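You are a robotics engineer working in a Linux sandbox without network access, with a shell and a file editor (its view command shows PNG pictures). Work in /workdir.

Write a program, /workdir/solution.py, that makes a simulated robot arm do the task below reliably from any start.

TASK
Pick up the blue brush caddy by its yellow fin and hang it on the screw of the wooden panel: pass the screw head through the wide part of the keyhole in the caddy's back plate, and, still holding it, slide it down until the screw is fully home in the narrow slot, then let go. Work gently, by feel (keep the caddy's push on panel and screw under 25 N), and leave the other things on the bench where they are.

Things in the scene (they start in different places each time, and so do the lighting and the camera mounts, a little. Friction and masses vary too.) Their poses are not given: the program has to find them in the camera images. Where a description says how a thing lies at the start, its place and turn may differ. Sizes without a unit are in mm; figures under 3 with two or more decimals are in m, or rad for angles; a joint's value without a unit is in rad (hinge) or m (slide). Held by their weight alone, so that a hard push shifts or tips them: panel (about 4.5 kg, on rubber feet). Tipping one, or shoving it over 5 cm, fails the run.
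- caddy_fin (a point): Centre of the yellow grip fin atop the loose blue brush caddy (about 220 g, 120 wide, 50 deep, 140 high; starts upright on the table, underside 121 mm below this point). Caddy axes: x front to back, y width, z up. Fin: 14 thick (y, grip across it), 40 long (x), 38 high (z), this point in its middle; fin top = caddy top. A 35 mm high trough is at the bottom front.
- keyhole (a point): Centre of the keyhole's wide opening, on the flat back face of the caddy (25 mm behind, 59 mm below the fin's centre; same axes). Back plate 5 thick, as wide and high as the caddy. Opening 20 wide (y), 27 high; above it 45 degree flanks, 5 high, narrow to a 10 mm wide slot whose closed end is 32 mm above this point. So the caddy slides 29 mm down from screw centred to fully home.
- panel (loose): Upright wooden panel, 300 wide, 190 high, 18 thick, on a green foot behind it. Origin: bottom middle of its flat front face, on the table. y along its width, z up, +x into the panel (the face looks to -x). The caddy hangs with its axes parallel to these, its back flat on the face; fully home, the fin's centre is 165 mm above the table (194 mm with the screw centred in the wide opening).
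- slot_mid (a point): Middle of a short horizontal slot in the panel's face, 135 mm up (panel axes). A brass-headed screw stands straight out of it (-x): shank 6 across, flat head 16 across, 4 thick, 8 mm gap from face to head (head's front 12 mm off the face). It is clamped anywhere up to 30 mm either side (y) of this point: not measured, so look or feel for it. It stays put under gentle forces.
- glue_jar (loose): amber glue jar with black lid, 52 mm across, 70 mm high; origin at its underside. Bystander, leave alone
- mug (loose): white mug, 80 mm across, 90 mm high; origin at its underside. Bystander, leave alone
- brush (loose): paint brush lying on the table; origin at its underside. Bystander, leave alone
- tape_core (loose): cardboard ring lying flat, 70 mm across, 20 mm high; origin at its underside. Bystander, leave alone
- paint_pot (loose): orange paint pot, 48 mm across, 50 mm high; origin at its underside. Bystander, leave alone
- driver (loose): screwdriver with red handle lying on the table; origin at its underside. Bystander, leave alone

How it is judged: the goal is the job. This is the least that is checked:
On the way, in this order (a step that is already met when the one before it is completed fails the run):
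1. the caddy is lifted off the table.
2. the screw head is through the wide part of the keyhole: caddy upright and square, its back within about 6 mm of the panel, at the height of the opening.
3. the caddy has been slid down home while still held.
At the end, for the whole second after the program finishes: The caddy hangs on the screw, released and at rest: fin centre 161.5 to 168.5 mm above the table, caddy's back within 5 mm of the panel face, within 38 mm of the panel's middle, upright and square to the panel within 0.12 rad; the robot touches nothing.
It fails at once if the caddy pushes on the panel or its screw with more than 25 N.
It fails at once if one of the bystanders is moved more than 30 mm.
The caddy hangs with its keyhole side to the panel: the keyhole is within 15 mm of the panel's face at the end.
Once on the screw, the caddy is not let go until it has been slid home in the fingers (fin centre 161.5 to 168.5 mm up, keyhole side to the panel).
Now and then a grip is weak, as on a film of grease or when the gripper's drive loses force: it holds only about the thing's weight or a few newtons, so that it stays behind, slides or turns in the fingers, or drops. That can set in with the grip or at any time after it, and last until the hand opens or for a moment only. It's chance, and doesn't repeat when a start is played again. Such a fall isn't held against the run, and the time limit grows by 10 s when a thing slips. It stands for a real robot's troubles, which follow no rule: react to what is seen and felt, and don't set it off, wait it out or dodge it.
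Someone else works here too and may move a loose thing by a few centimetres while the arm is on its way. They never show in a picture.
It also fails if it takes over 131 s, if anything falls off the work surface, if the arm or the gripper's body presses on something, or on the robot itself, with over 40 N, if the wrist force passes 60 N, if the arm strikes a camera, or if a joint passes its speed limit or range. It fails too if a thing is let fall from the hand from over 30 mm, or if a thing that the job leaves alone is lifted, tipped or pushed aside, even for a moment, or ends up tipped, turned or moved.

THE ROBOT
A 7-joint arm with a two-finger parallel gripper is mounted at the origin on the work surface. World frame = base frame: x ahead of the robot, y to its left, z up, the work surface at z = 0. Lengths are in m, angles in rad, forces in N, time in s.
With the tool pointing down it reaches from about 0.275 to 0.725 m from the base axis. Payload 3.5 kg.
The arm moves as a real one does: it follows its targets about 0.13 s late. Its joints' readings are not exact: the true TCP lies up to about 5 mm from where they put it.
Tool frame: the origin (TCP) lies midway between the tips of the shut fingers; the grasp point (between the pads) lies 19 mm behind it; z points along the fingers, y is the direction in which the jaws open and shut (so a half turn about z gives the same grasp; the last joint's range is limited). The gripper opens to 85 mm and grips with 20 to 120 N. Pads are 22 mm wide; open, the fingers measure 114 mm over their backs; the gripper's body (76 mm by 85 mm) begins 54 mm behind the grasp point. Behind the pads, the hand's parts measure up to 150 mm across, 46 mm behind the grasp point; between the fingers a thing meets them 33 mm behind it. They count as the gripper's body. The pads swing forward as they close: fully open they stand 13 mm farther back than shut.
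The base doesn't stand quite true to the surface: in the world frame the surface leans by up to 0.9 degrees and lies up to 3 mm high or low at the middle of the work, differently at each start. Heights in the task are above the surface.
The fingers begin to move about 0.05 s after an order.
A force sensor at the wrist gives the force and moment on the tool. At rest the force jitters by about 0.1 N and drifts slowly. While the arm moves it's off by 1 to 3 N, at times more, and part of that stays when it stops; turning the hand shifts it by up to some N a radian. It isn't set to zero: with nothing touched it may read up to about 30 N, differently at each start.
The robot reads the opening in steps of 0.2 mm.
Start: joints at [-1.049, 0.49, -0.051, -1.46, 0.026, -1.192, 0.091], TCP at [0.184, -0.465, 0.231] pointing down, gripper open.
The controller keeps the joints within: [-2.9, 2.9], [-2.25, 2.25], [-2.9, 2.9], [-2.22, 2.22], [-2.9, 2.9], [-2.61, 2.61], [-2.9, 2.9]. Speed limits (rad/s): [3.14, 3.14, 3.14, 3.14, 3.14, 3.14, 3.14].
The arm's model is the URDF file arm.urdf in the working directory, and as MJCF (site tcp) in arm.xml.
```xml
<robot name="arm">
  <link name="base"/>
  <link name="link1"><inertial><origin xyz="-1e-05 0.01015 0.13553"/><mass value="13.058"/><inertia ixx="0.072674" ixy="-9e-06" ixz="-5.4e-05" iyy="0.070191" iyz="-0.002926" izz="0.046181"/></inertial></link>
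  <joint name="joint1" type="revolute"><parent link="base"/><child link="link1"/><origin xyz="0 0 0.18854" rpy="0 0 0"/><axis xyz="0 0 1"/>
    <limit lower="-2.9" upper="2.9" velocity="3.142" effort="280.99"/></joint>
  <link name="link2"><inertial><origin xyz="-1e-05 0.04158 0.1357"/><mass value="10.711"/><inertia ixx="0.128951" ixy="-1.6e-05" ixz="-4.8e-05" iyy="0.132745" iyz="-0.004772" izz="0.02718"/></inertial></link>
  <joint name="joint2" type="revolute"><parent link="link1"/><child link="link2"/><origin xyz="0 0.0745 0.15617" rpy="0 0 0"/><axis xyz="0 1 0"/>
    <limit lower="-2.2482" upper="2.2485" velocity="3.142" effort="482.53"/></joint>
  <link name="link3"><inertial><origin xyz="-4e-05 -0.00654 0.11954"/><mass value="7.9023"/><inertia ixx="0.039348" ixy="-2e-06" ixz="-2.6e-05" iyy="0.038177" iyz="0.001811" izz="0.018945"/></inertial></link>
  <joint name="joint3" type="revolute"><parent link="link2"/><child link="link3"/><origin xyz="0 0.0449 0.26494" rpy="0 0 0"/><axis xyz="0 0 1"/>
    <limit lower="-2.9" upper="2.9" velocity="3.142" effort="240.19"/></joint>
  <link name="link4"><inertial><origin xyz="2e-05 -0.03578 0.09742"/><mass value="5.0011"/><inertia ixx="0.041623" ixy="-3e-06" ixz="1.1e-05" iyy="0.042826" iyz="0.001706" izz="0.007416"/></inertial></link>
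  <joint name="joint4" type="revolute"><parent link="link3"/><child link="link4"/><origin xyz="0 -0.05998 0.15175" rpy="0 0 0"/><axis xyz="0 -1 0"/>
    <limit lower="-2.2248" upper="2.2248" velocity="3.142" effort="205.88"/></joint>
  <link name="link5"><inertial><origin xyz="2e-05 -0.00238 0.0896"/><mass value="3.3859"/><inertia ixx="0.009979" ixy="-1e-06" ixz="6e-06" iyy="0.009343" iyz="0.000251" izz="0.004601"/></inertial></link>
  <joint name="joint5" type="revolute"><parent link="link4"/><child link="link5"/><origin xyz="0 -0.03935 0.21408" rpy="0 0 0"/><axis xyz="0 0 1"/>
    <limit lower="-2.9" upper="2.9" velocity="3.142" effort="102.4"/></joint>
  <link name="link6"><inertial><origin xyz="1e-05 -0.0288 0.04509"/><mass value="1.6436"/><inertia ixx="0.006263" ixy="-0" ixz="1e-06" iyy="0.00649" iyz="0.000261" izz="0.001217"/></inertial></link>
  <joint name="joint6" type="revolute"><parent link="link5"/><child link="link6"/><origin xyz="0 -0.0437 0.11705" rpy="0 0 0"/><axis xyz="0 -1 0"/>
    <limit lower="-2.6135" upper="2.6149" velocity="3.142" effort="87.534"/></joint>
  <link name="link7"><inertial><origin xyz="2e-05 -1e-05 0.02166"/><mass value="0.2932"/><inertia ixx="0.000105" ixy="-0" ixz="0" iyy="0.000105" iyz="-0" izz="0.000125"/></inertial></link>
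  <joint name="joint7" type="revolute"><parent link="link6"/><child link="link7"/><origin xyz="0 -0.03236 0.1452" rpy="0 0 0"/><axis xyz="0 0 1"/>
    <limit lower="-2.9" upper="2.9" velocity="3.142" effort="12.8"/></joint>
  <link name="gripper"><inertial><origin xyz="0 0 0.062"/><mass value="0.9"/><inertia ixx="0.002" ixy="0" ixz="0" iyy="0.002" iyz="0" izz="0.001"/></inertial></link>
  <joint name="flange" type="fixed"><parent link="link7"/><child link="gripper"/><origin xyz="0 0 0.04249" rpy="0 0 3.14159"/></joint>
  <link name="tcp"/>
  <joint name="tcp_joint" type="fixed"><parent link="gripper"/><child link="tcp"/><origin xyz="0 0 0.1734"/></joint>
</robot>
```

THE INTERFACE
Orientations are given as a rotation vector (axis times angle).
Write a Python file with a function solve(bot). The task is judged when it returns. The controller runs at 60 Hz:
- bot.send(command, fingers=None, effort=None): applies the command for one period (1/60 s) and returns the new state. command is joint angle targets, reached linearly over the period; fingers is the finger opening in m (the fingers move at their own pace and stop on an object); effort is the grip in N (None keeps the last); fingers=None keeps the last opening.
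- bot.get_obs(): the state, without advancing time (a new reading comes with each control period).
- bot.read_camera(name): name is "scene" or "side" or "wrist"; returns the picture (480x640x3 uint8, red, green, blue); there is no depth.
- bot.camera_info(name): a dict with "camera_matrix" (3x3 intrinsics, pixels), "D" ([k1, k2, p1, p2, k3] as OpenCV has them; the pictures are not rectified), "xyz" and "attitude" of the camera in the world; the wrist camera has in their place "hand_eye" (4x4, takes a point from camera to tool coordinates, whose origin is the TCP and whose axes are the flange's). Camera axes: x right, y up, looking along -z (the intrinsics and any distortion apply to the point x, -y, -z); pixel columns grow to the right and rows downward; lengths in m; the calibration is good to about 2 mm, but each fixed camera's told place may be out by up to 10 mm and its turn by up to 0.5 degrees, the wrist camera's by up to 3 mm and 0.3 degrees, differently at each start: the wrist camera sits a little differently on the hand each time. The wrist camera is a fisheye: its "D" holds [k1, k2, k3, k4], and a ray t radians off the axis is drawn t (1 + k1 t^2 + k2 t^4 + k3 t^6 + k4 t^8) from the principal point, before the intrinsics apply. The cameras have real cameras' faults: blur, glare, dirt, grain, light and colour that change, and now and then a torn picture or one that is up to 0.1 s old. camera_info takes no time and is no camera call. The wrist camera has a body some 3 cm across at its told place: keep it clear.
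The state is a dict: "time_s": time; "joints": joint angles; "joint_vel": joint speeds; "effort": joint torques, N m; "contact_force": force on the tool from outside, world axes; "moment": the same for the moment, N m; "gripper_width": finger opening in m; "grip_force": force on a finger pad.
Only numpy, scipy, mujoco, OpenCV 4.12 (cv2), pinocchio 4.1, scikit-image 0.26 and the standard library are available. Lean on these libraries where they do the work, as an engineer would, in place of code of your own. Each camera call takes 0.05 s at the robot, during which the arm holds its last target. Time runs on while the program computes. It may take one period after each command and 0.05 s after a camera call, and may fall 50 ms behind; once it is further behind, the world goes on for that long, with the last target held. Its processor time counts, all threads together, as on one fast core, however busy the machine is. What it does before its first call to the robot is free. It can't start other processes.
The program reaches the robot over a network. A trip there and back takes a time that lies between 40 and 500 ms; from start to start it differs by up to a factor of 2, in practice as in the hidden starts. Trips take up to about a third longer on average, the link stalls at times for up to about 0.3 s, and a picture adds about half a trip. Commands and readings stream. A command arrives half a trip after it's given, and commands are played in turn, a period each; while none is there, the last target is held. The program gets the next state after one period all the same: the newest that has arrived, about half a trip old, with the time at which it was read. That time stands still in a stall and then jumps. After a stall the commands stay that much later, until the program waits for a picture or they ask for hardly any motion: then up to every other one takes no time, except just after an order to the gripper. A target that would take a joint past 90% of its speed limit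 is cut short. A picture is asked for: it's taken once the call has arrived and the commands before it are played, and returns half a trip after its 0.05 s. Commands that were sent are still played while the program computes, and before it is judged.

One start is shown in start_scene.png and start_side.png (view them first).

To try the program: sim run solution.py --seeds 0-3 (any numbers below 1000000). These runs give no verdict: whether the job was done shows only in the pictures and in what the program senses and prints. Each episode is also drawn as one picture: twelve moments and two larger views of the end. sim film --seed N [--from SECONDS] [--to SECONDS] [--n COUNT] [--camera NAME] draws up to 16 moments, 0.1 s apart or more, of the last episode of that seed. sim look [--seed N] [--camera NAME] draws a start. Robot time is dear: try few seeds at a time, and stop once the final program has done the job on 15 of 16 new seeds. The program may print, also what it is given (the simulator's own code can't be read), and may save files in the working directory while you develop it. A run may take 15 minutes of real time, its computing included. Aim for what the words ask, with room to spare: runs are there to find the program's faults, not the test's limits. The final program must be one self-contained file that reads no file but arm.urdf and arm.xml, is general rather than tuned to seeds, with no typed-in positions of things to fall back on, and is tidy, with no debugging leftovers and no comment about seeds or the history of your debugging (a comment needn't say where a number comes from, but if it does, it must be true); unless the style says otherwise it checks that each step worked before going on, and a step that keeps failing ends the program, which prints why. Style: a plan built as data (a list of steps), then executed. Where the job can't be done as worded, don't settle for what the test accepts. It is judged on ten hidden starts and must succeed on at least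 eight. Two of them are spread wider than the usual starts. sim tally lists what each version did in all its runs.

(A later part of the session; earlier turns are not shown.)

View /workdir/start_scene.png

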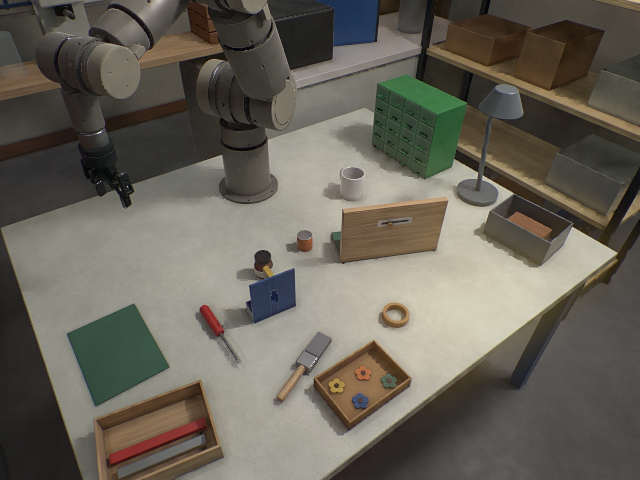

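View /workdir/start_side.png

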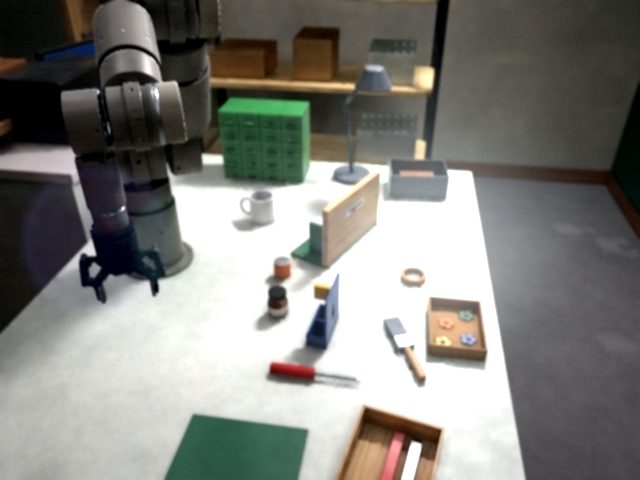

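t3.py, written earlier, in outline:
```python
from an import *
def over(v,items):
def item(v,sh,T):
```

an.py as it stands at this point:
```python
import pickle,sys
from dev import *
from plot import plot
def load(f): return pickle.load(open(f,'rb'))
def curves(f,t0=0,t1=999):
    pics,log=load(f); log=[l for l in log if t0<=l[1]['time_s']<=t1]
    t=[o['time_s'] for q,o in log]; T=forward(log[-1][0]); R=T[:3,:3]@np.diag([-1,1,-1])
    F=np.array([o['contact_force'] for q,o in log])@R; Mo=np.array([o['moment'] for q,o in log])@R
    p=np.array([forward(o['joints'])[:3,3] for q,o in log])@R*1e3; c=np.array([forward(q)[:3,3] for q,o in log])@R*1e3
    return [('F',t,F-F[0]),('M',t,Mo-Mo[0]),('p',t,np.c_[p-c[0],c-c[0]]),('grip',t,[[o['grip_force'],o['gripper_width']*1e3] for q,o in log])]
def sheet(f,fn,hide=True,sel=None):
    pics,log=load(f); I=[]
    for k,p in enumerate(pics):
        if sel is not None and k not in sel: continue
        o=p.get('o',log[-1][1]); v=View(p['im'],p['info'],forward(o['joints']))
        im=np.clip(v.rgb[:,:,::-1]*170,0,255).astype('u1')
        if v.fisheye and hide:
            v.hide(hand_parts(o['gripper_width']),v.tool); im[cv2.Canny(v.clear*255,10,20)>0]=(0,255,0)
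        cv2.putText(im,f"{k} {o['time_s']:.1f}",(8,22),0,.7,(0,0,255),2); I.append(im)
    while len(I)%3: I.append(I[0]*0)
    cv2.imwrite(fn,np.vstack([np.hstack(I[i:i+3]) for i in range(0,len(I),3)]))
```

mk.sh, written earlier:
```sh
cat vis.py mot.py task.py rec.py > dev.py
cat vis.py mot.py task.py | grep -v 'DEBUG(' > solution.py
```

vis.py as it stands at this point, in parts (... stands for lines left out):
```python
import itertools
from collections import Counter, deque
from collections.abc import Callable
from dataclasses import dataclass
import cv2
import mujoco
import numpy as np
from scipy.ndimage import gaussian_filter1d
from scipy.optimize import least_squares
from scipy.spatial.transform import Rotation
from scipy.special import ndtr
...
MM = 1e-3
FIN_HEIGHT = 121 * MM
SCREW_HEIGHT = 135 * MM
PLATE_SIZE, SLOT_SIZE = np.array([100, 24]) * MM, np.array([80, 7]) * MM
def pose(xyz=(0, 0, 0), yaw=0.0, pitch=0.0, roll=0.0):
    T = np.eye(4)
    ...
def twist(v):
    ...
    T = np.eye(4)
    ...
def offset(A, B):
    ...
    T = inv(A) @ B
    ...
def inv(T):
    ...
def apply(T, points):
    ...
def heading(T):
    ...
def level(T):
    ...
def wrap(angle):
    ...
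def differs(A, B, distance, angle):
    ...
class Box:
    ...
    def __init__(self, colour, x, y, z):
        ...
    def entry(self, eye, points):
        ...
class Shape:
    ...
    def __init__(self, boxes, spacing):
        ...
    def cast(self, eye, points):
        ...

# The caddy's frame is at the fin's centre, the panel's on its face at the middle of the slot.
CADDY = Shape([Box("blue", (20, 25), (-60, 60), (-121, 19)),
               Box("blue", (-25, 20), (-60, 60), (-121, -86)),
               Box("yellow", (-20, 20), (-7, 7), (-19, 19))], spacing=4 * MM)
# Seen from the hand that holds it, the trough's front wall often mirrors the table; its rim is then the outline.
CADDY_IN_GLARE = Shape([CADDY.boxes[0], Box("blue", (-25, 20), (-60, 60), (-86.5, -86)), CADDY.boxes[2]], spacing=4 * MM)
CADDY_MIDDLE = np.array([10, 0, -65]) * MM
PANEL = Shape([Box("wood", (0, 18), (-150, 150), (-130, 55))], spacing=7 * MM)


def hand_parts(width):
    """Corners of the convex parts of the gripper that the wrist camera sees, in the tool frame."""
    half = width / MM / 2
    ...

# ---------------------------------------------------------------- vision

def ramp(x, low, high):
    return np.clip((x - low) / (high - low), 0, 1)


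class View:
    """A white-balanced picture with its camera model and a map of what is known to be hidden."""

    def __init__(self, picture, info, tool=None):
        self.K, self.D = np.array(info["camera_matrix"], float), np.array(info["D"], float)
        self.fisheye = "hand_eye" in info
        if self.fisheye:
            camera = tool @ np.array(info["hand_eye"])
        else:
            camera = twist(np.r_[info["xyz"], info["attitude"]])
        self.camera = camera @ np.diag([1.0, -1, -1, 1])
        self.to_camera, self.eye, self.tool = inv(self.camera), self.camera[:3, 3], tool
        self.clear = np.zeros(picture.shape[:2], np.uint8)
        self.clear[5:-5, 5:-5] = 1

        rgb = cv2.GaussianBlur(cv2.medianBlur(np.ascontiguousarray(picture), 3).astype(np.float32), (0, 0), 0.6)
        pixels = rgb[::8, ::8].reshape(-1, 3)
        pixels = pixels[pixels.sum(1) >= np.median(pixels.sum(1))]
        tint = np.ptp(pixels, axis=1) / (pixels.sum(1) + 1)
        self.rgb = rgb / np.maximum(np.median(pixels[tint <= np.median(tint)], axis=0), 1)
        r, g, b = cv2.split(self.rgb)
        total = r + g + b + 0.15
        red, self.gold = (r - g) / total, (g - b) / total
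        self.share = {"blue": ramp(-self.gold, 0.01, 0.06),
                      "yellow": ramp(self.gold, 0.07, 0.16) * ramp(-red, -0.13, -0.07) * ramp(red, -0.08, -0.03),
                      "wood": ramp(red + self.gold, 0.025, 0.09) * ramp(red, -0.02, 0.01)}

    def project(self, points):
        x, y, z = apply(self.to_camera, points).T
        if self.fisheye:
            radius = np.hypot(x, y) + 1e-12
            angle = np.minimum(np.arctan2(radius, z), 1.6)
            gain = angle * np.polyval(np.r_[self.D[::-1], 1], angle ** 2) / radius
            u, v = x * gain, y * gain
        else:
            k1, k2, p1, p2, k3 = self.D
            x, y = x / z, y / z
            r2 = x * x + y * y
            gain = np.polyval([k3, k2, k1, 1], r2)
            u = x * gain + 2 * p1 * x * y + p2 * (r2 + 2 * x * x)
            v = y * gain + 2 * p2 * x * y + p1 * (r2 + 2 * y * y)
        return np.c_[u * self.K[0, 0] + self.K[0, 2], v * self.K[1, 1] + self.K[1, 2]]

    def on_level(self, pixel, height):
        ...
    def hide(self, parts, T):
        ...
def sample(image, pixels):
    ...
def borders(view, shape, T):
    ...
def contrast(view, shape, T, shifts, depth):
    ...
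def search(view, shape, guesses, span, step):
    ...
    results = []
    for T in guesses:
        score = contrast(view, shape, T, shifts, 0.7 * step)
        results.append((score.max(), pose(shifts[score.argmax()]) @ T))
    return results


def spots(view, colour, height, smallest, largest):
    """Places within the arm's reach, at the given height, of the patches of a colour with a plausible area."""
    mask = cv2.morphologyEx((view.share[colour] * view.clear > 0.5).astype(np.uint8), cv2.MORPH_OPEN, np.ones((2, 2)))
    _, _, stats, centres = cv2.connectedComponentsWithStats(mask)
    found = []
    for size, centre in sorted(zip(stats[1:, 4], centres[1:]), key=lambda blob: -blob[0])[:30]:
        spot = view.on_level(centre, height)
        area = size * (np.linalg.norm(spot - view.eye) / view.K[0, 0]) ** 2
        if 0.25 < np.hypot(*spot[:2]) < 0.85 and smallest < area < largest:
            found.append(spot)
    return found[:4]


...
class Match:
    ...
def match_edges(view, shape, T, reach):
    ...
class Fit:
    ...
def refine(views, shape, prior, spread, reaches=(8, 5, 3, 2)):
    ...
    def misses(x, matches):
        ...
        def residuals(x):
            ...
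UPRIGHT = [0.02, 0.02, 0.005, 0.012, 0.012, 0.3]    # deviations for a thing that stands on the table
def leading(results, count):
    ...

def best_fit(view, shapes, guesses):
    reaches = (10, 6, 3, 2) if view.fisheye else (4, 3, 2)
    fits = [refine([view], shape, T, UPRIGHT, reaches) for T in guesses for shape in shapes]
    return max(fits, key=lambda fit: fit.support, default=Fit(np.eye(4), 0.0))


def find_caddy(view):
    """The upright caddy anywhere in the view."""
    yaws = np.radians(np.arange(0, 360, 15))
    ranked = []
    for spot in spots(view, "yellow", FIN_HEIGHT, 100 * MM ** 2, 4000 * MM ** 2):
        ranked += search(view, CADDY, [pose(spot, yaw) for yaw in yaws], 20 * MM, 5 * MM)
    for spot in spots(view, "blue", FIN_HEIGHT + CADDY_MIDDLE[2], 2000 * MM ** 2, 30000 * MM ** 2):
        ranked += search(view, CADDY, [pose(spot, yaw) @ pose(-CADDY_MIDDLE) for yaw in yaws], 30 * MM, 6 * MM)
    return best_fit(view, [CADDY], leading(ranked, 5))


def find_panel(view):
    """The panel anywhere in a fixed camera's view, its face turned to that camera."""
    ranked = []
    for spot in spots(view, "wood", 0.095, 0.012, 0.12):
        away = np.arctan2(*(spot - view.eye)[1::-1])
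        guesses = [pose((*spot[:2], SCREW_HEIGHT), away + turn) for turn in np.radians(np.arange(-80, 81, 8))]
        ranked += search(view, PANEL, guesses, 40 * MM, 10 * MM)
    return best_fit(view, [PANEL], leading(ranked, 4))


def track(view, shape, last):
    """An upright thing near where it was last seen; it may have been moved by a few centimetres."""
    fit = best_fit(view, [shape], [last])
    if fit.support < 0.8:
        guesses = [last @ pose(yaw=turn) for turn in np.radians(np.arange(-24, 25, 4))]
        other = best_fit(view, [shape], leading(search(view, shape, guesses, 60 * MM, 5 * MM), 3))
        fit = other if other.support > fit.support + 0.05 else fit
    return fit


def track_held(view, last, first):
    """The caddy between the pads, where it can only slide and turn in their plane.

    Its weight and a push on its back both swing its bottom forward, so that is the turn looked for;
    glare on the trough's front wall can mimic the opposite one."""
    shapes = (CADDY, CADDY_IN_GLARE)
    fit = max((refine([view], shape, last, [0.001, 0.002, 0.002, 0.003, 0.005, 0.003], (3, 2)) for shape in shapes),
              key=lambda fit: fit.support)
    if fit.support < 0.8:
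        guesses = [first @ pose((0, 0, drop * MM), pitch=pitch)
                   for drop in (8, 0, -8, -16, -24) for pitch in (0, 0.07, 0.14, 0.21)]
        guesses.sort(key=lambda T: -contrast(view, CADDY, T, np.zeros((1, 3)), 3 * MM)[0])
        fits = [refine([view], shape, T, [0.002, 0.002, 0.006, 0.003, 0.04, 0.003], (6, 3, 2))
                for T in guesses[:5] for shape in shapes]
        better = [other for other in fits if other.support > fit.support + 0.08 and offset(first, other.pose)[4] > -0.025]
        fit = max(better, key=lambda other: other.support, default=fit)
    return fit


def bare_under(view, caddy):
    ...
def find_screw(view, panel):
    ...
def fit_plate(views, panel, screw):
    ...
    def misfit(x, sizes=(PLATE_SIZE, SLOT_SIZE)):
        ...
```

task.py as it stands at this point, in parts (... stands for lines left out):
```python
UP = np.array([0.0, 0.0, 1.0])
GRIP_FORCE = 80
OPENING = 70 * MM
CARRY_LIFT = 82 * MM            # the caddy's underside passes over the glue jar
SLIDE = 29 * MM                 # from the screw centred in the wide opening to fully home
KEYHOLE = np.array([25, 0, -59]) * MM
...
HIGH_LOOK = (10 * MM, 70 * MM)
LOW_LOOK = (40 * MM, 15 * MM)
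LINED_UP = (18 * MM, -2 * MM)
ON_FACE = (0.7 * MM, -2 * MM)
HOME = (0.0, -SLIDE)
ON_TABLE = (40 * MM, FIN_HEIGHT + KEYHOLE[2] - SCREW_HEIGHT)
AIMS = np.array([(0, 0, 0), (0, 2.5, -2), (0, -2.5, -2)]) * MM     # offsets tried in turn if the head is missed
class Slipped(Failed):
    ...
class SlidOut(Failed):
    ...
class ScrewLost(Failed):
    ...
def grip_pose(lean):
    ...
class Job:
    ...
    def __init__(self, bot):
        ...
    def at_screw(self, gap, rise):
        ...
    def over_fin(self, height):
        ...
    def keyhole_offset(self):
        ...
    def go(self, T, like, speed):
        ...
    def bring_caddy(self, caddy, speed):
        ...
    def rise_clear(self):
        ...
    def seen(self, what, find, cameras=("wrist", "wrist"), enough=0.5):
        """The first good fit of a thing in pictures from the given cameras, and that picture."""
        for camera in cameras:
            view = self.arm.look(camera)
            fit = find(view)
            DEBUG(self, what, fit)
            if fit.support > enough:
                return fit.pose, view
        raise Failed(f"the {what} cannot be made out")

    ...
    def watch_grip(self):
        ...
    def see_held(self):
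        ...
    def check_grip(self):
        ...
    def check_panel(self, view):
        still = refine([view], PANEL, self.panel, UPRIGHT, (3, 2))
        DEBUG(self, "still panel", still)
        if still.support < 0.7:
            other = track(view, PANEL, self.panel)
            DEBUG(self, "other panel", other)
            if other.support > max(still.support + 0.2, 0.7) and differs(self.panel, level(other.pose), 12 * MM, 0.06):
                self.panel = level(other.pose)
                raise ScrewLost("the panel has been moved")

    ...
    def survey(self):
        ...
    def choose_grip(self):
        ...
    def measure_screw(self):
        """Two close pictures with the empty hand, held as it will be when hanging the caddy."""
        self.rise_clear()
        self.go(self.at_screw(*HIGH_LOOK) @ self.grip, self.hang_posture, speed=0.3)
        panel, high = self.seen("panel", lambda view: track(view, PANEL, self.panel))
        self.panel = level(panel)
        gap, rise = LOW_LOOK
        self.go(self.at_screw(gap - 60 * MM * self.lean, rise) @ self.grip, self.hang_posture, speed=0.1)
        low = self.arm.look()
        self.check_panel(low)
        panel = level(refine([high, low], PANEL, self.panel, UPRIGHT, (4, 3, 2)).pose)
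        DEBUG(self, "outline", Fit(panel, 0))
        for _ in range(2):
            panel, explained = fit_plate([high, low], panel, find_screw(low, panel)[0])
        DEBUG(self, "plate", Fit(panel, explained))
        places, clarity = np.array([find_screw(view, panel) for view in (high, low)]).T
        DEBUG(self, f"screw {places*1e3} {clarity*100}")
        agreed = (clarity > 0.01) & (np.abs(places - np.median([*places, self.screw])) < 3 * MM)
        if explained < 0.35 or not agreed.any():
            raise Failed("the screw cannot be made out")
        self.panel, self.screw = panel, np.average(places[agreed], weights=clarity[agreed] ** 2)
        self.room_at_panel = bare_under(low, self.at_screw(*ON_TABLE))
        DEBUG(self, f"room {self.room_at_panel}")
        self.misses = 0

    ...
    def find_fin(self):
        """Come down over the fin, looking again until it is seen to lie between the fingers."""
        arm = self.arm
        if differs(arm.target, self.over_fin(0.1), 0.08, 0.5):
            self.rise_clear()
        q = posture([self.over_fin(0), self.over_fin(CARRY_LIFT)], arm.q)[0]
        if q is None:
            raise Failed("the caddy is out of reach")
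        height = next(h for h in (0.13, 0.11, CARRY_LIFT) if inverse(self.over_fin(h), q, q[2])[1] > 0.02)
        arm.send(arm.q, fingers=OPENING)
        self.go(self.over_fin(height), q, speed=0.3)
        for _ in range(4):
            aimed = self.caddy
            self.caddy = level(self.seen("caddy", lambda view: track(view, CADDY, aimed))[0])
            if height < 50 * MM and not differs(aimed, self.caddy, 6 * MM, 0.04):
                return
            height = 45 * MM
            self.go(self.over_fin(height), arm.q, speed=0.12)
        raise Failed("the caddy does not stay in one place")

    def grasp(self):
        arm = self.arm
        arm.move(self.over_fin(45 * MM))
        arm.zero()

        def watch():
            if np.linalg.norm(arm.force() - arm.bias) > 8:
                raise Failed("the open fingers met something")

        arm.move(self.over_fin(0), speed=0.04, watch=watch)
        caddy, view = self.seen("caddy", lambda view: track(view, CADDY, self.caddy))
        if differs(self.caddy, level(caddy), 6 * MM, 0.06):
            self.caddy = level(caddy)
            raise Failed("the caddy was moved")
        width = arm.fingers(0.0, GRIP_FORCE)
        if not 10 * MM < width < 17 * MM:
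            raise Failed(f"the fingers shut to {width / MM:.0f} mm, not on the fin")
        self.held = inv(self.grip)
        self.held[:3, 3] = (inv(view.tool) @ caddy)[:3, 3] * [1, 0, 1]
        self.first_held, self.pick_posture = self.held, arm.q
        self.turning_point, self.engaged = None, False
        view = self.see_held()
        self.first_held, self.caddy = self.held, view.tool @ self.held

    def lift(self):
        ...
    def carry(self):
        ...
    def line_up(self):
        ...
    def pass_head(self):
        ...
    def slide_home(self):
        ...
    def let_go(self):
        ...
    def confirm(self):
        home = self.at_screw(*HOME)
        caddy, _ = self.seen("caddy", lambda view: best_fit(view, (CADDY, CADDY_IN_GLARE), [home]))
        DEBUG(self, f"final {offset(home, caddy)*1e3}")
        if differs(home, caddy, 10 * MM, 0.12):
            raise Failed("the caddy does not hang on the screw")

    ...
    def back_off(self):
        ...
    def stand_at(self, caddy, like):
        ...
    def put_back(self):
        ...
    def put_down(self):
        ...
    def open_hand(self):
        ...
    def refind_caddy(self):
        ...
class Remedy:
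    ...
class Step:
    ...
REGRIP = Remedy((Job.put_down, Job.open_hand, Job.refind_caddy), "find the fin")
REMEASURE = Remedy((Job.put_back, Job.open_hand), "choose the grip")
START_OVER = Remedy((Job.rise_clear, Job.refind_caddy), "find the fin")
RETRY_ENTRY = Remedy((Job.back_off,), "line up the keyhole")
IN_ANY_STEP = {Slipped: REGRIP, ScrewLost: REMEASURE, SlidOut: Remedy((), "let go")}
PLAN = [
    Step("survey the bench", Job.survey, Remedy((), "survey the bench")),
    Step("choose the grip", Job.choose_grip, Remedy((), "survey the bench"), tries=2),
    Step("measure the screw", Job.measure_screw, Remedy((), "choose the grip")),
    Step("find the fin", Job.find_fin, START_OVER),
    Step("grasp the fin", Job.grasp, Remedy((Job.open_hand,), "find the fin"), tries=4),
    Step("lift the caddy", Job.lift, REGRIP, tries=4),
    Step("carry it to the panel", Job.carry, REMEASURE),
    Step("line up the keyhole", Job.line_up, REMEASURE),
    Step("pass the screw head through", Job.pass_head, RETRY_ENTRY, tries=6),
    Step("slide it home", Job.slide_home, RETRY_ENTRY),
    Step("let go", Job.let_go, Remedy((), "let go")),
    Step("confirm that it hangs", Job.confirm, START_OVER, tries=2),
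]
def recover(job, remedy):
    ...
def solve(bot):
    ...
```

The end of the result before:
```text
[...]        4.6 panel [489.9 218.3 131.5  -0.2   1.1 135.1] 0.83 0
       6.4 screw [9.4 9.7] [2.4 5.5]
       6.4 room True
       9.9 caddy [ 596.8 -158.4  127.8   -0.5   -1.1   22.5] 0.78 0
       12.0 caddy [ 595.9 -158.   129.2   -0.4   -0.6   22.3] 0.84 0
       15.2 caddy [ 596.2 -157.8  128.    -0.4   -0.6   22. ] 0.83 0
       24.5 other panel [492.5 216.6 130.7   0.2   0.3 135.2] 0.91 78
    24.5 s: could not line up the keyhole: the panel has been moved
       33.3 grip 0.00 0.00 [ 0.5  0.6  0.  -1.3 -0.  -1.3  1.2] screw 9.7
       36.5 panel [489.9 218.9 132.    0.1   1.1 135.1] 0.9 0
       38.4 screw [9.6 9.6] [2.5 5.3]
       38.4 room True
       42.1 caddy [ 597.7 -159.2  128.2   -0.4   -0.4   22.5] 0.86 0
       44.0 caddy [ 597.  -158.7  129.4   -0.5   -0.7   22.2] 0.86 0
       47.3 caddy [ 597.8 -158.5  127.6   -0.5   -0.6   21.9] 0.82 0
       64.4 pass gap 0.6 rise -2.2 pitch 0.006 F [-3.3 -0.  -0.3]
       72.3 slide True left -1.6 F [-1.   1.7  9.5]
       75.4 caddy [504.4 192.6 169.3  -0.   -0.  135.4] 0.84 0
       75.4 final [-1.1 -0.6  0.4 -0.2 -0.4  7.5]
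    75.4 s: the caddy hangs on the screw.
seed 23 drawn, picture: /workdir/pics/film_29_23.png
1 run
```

```bash
cd /workdir; python - <<'E'
from t3 import *
pics,_=load('d/r_215831440_55127.pkl'); I=[]
v=View(pics[0]['im'],pics[0]['info']); I+= [np.clip(v.rgb[:,:,::-1]*170,0,255).astype('u1'),(np.dstack([v.share['blue'],v.share['yellow'],v.share['wood']])*255).astype('u1')]
import glob; print(glob.glob('d/r_*'))
cv2.imwrite('m0.png',np.hstack(I))
E
sim film --seed 9 --from 92 --to 104 --n 4 --camera wrist
```

View /workdir/m0.png

```text
['d/r_215898774_36307.pkl', 'd/r_215688468_43990.pkl', 'd/r_215968298_114963.pkl', 'd/r_215831440_55127.pkl']
picture: /workdir/pics/part_0_9.png
```

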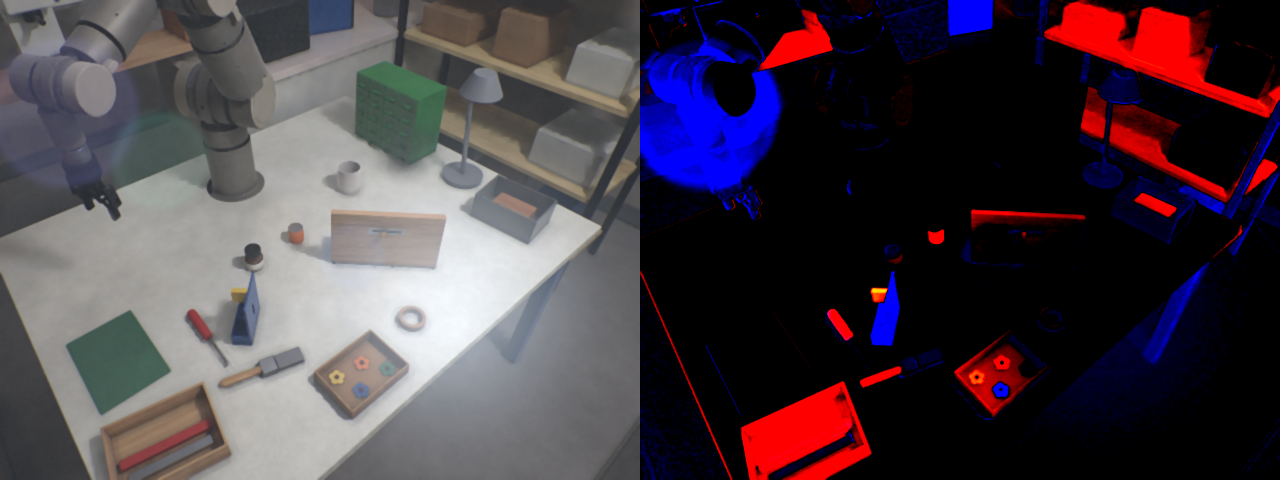

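```bash
cd /workdir; python - <<'E'
def rep(s,a,b,n=1):
    assert s.count(a)>=1,a
    return s.replace(a,b)
s=open('vis.py').read()
s=rep(s,'''        red, self.gold = (r - g) / total, (g - b) / total
''','''        red, self.gold = without_cast(np.dstack([r - g, g - b]) / total[..., None], total)
''')
s=rep(s,"ramp(red + self.gold, 0.025, 0.09) * ramp(red, -0.02, 0.01)","ramp(red + self.gold, 0.012, 0.06) * ramp(red, -0.02, 0.005)")
s=rep(s,"class View:",'''def without_cast(chroma, brightness):
    """The two colour channels less the local tint that glare and lamps lay on the bright, near-grey table."""
    small = chroma[::8, ::8]
    weight = ((np.abs(small).sum(2) < 0.04) & (brightness[::8, ::8] > 2.3)).astype(np.float32)
    cast = cv2.GaussianBlur(small * weight[..., None], (0, 0), 4) / (cv2.GaussianBlur(weight, (0, 0), 4)[..., None] + 0.02)
    return cv2.split(chroma - cv2.resize(cast, chroma.shape[1::-1]))


class View:''')
s=rep(s,'''def spots(view, colour, height, smallest, largest):''','''def spots(view, colour, height, smallest, largest, purity=0.5):''')
s=rep(s,"* view.clear > 0.5)","* view.clear > purity)")
s=rep(s,'''    for spot in spots(view, "wood", 0.095, 0.012, 0.12):
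''','''    for spot in [spot for purity in (0.9, 0.25) for spot in spots(view, "wood", 0.095, 0.01, 0.12, purity)]:
''')
s=rep(s,"def track(view, shape, last):","def track(view, shapes, last):")
s=rep(s,"best_fit(view, [shape], [last])","best_fit(view, shapes, [last])")
s=rep(s,"best_fit(view, [shape], leading(search(view, shape,","best_fit(view, shapes, leading(search(view, shapes[0],")
s=rep(s,"    shapes = (CADDY, CADDY_IN_GLARE)\n","")
s=rep(s,"(3, 2)) for shape in shapes),","(3, 2)) for shape in CADDY_LOOKS),")
s=rep(s,"for T in guesses[:5] for shape in shapes]","for T in guesses[:5] for shape in CADDY_LOOKS]")
s=rep(s,"CADDY_MIDDLE =","CADDY_LOOKS = (CADDY, CADDY_IN_GLARE)\nCADDY_MIDDLE =")
open('vis.py','w').write(s)
s=open('task.py').read()
s=rep(s,"track(view, PANEL,","track(view, [PANEL],"); s=rep(s,"track(view, CADDY,","track(view, CADDY_LOOKS,"); s=rep(s,"(CADDY, CADDY_IN_GLARE)","CADDY_LOOKS")
open('task.py','w').write(s)
E
sh mk.sh; mv d/r_* old/; cat > t9.py <<'E'
from t3 import *
import glob,time
rng=np.random.default_rng(0); seen=set(); Y,X=np.mgrid[:480,:640]
for f in sorted(glob.glob('old/r_*.pkl')):
    key=f.split('_')[-1]
    if key in seen: continue
    seen.add(key)
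    pics,log=load(f); im=pics[0]['im']; out=[]
    for k in range(4):
        x=im
        if k:
            c=rng.uniform([250,150],[500,350]); g=np.exp(-((X-c[0])**2+(Y-c[1])**2)/2/rng.uniform(80,160)**2)[...,None]
            tint=[[.85,.95,1.15],[1.12,1,.8],[1,1,1]][k-1]; lin=(im/255.)**2.2; x=(np.clip((lin+g*np.array(tint)*np.median(lin[250:400,150:400])*.7)/1.3,0,1)**(1/2.2)*255).astype('u1')
        t=time.process_time(); S=View(x,pics[0]['info']); p=find_panel(S); c=find_caddy(S); t=time.process_time()-t
        if k==0: p0,c0=p.pose,c.pose; s0=find_screw(S,p.pose)[0]; out.append(f'{show(p0)[[0,1,5]]} {show(c0)[[0,1,5]]} {t:.2f}s')
        out.append(f"P{p.support:.2f}{'!' if differs(p0,p.pose,.012,.1) else ' '} C{c.support:.2f}{'!' if differs(c0,c.pose,.012,.1) else ' '} s{(find_screw(S,p.pose)[0]-s0)*1e3:.0f}")
    print(key,' | '.join(out))
E
OMP_NUM_THREADS=1 python t9.py; python -c "
from an import *
p,l=load('old/r_215688468_43990.pkl'); print([(k,round(x['o']['time_s'])) for k,x in enumerate(p) if 'o' in x])
k=[k for k,x in enumerate(p) if 'o' in x and 84<x['o']['time_s']<104]
sheet('old/r_215688468_43990.pkl','m0.png',sel=k+[12,13,14])"
```

View /workdir/m0.png

```text
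19045.pkl [525.6 191.1 142.5] [ 591.8 -209.8 -139.6] 0.35s | P0.97  C0.96  s0 | P0.00! C0.94  s25 | P0.96  C0.00! s-0 | P0.00! C0.89  s27
3329.pkl [550.1 149.6 135.4] [ 668.4 -184.  -110. ] 0.30s | P0.99  C0.93  s0 | P0.97  C0.92  s-0 | P0.98  C0.75  s0 | P0.93  C0.00! s-0
12390.pkl [661.3 244.5 165.5] [ 639.6 -120.3   61.3] 0.30s | P0.96  C0.79  s0 | P0.76  C0.79  s-4 | P0.96  C0.00! s-0 | P0.00! C0.00! s43
1928.pkl [547.8 237.1 160.6] [615.2 -77.9  -9.1] 0.43s | P0.84  C1.00  s0 | P0.46! C0.94  s-29 | P0.86  C0.25! s-3 | P0.40! C0.00! s6
23773.pkl [470.6 267.8 140.2] [ 526.1 -142.3  168.9] 0.33s | P0.99  C0.87  s0 | P0.97  C0.86  s-0 | P0.99  C0.39! s-0 | P0.99  C0.86  s-0
43862.pkl [464. 151. 145.] [521.8 -65.9   4. ] 0.30s | P0.95  C1.00  s0 | P0.34! C0.00! s-17 | P0.94  C0.00! s-0 | P0.85  C0.00! s-1
43990.pkl [492.9 319.  159.8] [ 558.7 -101.  -145.7] 0.35s | P0.87  C0.95  s0 | P0.00! C0.92  s3 | P0.90  C0.94  s-1 | P0.32! C0.91  s5
66296.pkl [495.1  94.6 133.1] [ 474.8 -311.   102.3] 0.36s | P0.86  C0.92  s0 | P0.31! C0.91  s-12 | P0.89  C0.63  s0 | P0.96  C0.00! s1
28816.pkl [599.1 200.  136.8] [ 595.4 -188.1    6.9] 0.31s | P1.00  C0.98  s0 | P0.85  C0.92  s0 | P1.00  C0.00! s0 | P0.91  C0.93  s0
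35524.pkl [609.1 247.5 138.7] [ 497.3 -240.2 -102.8] 0.33s | P0.94  C0.89  s0 | P0.63  C0.82  s-1 | P0.95  C0.00! s0 | P0.96  C0.87  s1
21983.pkl [593.4 152.1 141.3] [ 634.3 -176.5 -109.6] 0.24s | P0.99  C0.96  s0 | P0.99! C0.95  s-1 | P0.98  C0.00! s-0 | P0.90  C0.00! s-1
54824.pkl [508.9 297.8 162.7] [ 609.1 -214.6   19.8] 0.31s | P0.96  C1.00  s0 | P0.79  C1.00  s0 | P0.96  C1.00  s0 | P0.91  C0.00! s-0
18935.pkl [487.2 271.9 133.8] [ 519.8 -174.6  -80.9] 0.28s | P0.96  C0.95  s0 | P0.95  C0.00! s0 | P0.96  C0.00! s-0 | P0.96  C0.90  s0
48901.pkl [629.5 255.7 144.7] [ 546.5 -157.5  -49.7] 0.23s | P0.97  C0.95  s0 | P0.97  C0.00! s0 | P0.97  C0.00! s0 | P0.00! C0.90  s-29
110721.pkl [696.4  86.2 145.7] [ 585.8 -179.6   21. ] 0.32s | P0.87  C1.00  s0 | P0.52! C0.99  s28 | P0.85  C0.00! s-1 | P0.52! C0.97  s29
47252.pkl [498.9 175.2 134.7] [ 481.9 -274.1   12.8] 0.25s | P1.00  C0.91  s0 | P0.35! C0.00! s-30 | P1.00  C0.89  s-0 | P0.89  C0.90  s-0
36242.pkl [561.2 255.9 134.8] [474.2 -64.4 134.9] 0.28s | P0.99  C0.92  s0 | P0.99  C0.91  s0 | P1.00  C0.00! s0 | P0.99  C0.53! s0
94417.pkl [465.6 194.6 150.1] [ 527.2 -296.5 -100.8] 0.35s | P0.80  C0.87  s0 | P0.32! C0.60  s-27 | P0.86  C0.86  s2 | P0.43! C0.61! s-26
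55127.pkl [615.9 119.2 138.5] [ 539.6 -302.7   46.8] 0.26s | P0.55  C1.00  s0 | P0.00! C0.92  s27 | P0.00! C0.00! s-39 | P0.00! C0.97  s15
36307.pkl [595.6 162.2 154.9] [ 543.8 -221.2   46.5] 0.45s | P0.96  C1.00  s0 | P0.95  C1.00  s-1 | P0.96  C0.88  s-1 | P0.95  C0.96  s-1
114963.pkl [485.8 227.5 135.7] [ 569.  -165.5   22.3] 0.29s | P0.99  C1.00  s0 | P0.97! C1.00  s0 | P0.99  C1.00  s1 | P0.99  C0.97  s1
[(1, 1), (2, 6), (3, 8), (4, 12), (5, 15), (6, 17), (7, 21), (8, 23), (9, 25), (10, 29), (11, 32), (12, 34), (13, 42), (14, 45), (15, 53), (16, 55), (17, 57), (18, 62), (19, 64), (20, 66), (21, 68), (22, 71), (23, 76), (24, 78), (25, 80), (26, 84), (27, 95), (28, 98), (29, 101), (30, 104), (31, 106), (32, 108), (33, 113), (34, 115), (35, 117), (36, 120), (37, 122), (38, 131)]
```

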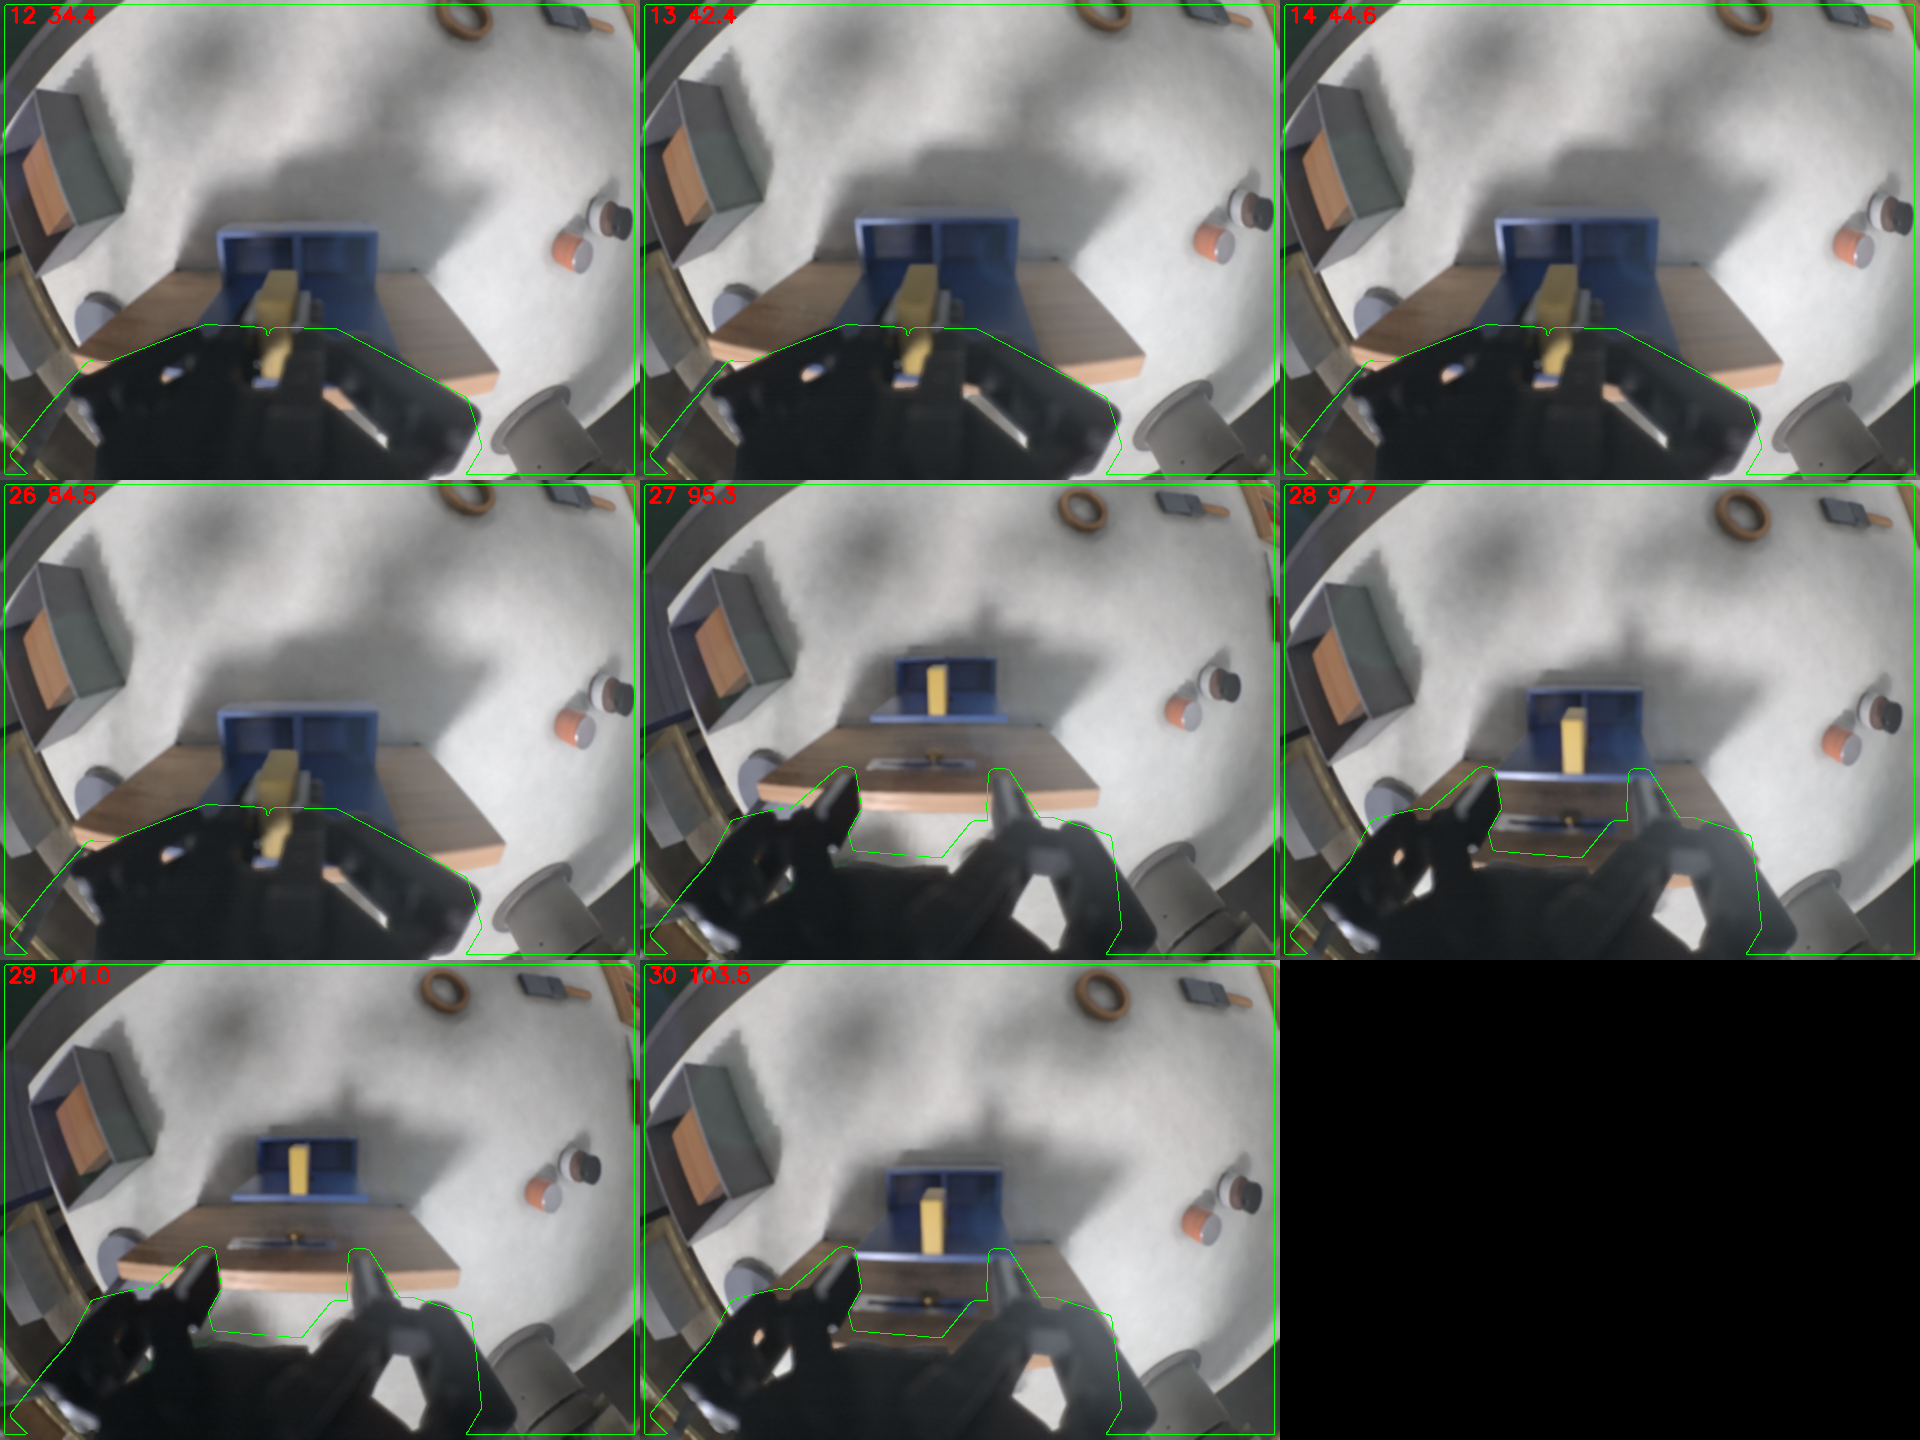

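```bash
cd /workdir; python - <<'E'
def rep(s,a,b,n=1):
    assert s.count(a)>=1,a
    return s.replace(a,b)
s=open('vis.py').read()
a=s.index("        red, self.gold = without"); b=s.index("    def project")
s=s[:a]+'''        self.red, self.gold = without_cast(np.dstack([r - g, g - b]) / total[..., None], total)
        self.classify(1.0)

    def classify(self, gain):
        """How much each pixel looks like each colour, with the picture's saturation multiplied by `gain`."""
        red, gold = gain * self.red, gain * self.gold
        self.share = {"blue": ramp(-gold, 0.01, 0.06),
                      "yellow": ramp(gold, 0.07, 0.16) * ramp(gold - red, 0.0, 0.05) * ramp(red, -0.08, -0.03),
                      "wood": ramp(red + gold, 0.02, 0.08) * ramp(red, -0.02, 0.01)}

'''+s[b:]
s=rep(s,"def find_caddy",'''def despite_haze(view, find):
    """The result of a search, repeated with stronger colours if it is poor: veiling glare makes them pale."""
    fits = []
    for gain in (1.0, 2.5, 6.0):
        view.classify(gain)
        fits.append(find(view))
        if fits[-1].support > 0.75:
            break
    view.classify(1.0)
    return max(fits, key=lambda fit: fit.support)


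def find_caddy''')
s=rep(s,'''[spot for purity in (0.9, 0.25) for spot in spots(view, "wood", 0.095, 0.01, 0.12, purity)]''','''spots(view, "wood", 0.095, 0.01, 0.12)''')
s=rep(s,", purity=0.5","");s=rep(s,"> purity","> 0.5")
s=rep(s,"(brightness[::8, ::8] > 2.3)","(brightness[::8, ::8] > 2.6)")
open('vis.py','w').write(s)
s=open('task.py').read()
s=rep(s,"fit = find(view)","fit = despite_haze(view, find)")
open('task.py','w').write(s)
E
sh mk.sh; sed -i 's/p=find_panel(S); c=find_caddy(S)/p=despite_haze(S,find_panel); c=despite_haze(S,find_caddy)/' t9.py; OMP_NUM_THREADS=1 python t9.py
```

```text
19045.pkl [525.3 191.4 142.5] [ 591.8 -209.8 -139.6] 0.33s | P0.97  C0.96  s0 | P0.57! C0.94  s17 | P0.94  C0.84  s-0 | P0.88  C0.89  s-0
3329.pkl [550.  149.8 135.4] [ 668.3 -183.9 -110. ] 0.27s | P1.00  C0.94  s0 | P0.91! C0.91  s0 | P0.97  C0.75  s0 | P0.96  C0.91  s-0
12390.pkl [661.3 244.5 165.5] [ 639.6 -120.4   61.3] 0.25s | P0.96  C0.79  s0 | P0.95  C0.77  s-2 | P0.95  C0.77  s-0 | P0.91  C0.86  s-2
1928.pkl [547.6 237.3 160.7] [615.2 -77.8  -9.1] 0.33s | P0.84  C1.00  s0 | P0.88  C0.94  s-5 | P0.84  C0.99  s-0 | P0.88  C0.99  s-4
23773.pkl [470.6 267.8 140.2] [ 526.1 -142.3  168.9] 0.28s | P0.99  C0.87  s0 | P0.93  C0.86  s-1 | P0.99  C0.85  s-0 | P0.97  C0.86  s-0
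43862.pkl [463.7 151.3 145. ] [521.8 -65.9   4. ] 0.24s | P0.96  C1.00  s0 | P0.98! C0.93  s-1 | P0.93  C0.68  s-0 | P0.79  C0.99  s-2
43990.pkl [492.7 318.9 159.8] [ 558.7 -101.  -145.7] 0.31s | P0.93  C0.95  s0 | P0.72  C0.92  s-2 | P0.90  C0.94  s-1 | P0.87  C0.91  s-4
66296.pkl [491.6  97.1 132. ] [ 474.7 -311.   102.3] 0.32s | P0.96  C0.92  s0 | P0.98  C0.91  s2 | P0.90  C0.84  s1 | P0.95  C0.92  s2
28816.pkl [599.1 200.  136.8] [ 595.4 -188.1    6.9] 0.23s | P1.00  C0.98  s0 | P0.90  C0.92  s-1 | P1.00  C0.94  s0 | P1.00  C0.93  s0
35524.pkl [608.2 249.4 138.7] [ 497.3 -240.2 -102.8] 0.29s | P0.96  C0.89  s0 | P0.93  C0.82  s2 | P0.95  C0.78  s-0 | P0.93  C0.87  s2
21983.pkl [593.4 152.1 141.3] [ 634.3 -176.5 -109.6] 0.23s | P0.99  C0.96  s0 | P0.95! C0.95  s-1 | P0.98  C0.84  s-0 | P0.96  C0.91  s-0
54824.pkl [508.9 297.8 162.7] [ 609.1 -214.6   19.8] 0.35s | P0.96  C1.00  s0 | P0.85  C1.00  s0 | P0.95  C1.00  s-0 | P0.94  C1.00  s0
18935.pkl [486.6 272.7 133.7] [ 519.8 -174.6  -80.9] 0.22s | P0.96  C0.95  s0 | P0.95  C0.88  s0 | P0.96  C0.90  s-0 | P0.96  C0.91  s0
48901.pkl [629.3 256.  144.7] [ 546.5 -157.5  -49.7] 0.19s | P0.97  C0.95  s0 | P0.96  C0.93  s0 | P0.97  C0.92  s0 | P0.97  C0.90  s0
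110721.pkl [705.7  74.3 145.1] [ 585.8 -179.5   21. ] 0.25s | P0.84  C1.00  s0 | P0.87! C0.99  s-2 | P0.86! C0.73  s-0 | P0.87! C0.96  s-1
47252.pkl [498.9 175.2 134.7] [ 481.9 -274.1   12.8] 0.19s | P1.00  C0.91  s0 | P0.94! C0.91  s-1 | P1.00  C0.89  s-0 | P0.99  C0.90  s-0
36242.pkl [560.6 256.6 134.8] [474.2 -64.4 134.9] 0.25s | P0.99  C0.92  s0 | P0.99  C0.91  s0 | P1.00  C0.89  s0 | P0.99  C0.92  s0
94417.pkl [465.6 194.5 150.1] [ 527.2 -296.5 -100.8] 0.33s | P0.80  C0.87  s0 | P0.40! C0.84  s-7 | P0.81  C0.85  s1 | P0.91  C0.81  s2
55127.pkl [621.4 114.4 134.9] [ 539.6 -302.7   46.8] 0.37s | P0.94  C0.99  s0 | P0.33! C0.92  s27 | P0.93  C0.99  s-0 | P0.86  C0.97  s0
36307.pkl [594.5 163.4 154.8] [ 543.8 -221.2   46.5] 0.36s | P0.96  C1.00  s0 | P0.95  C1.00  s-1 | P0.96  C0.88  s-1 | P0.95  C0.96  s-1
114963.pkl [485.8 227.5 135.7] [ 569.  -165.5   22.3] 0.23s | P0.99  C1.00  s0 | P0.91  C1.00  s1 | P0.99  C1.00  s1 | P0.93! C0.97  s-1
```

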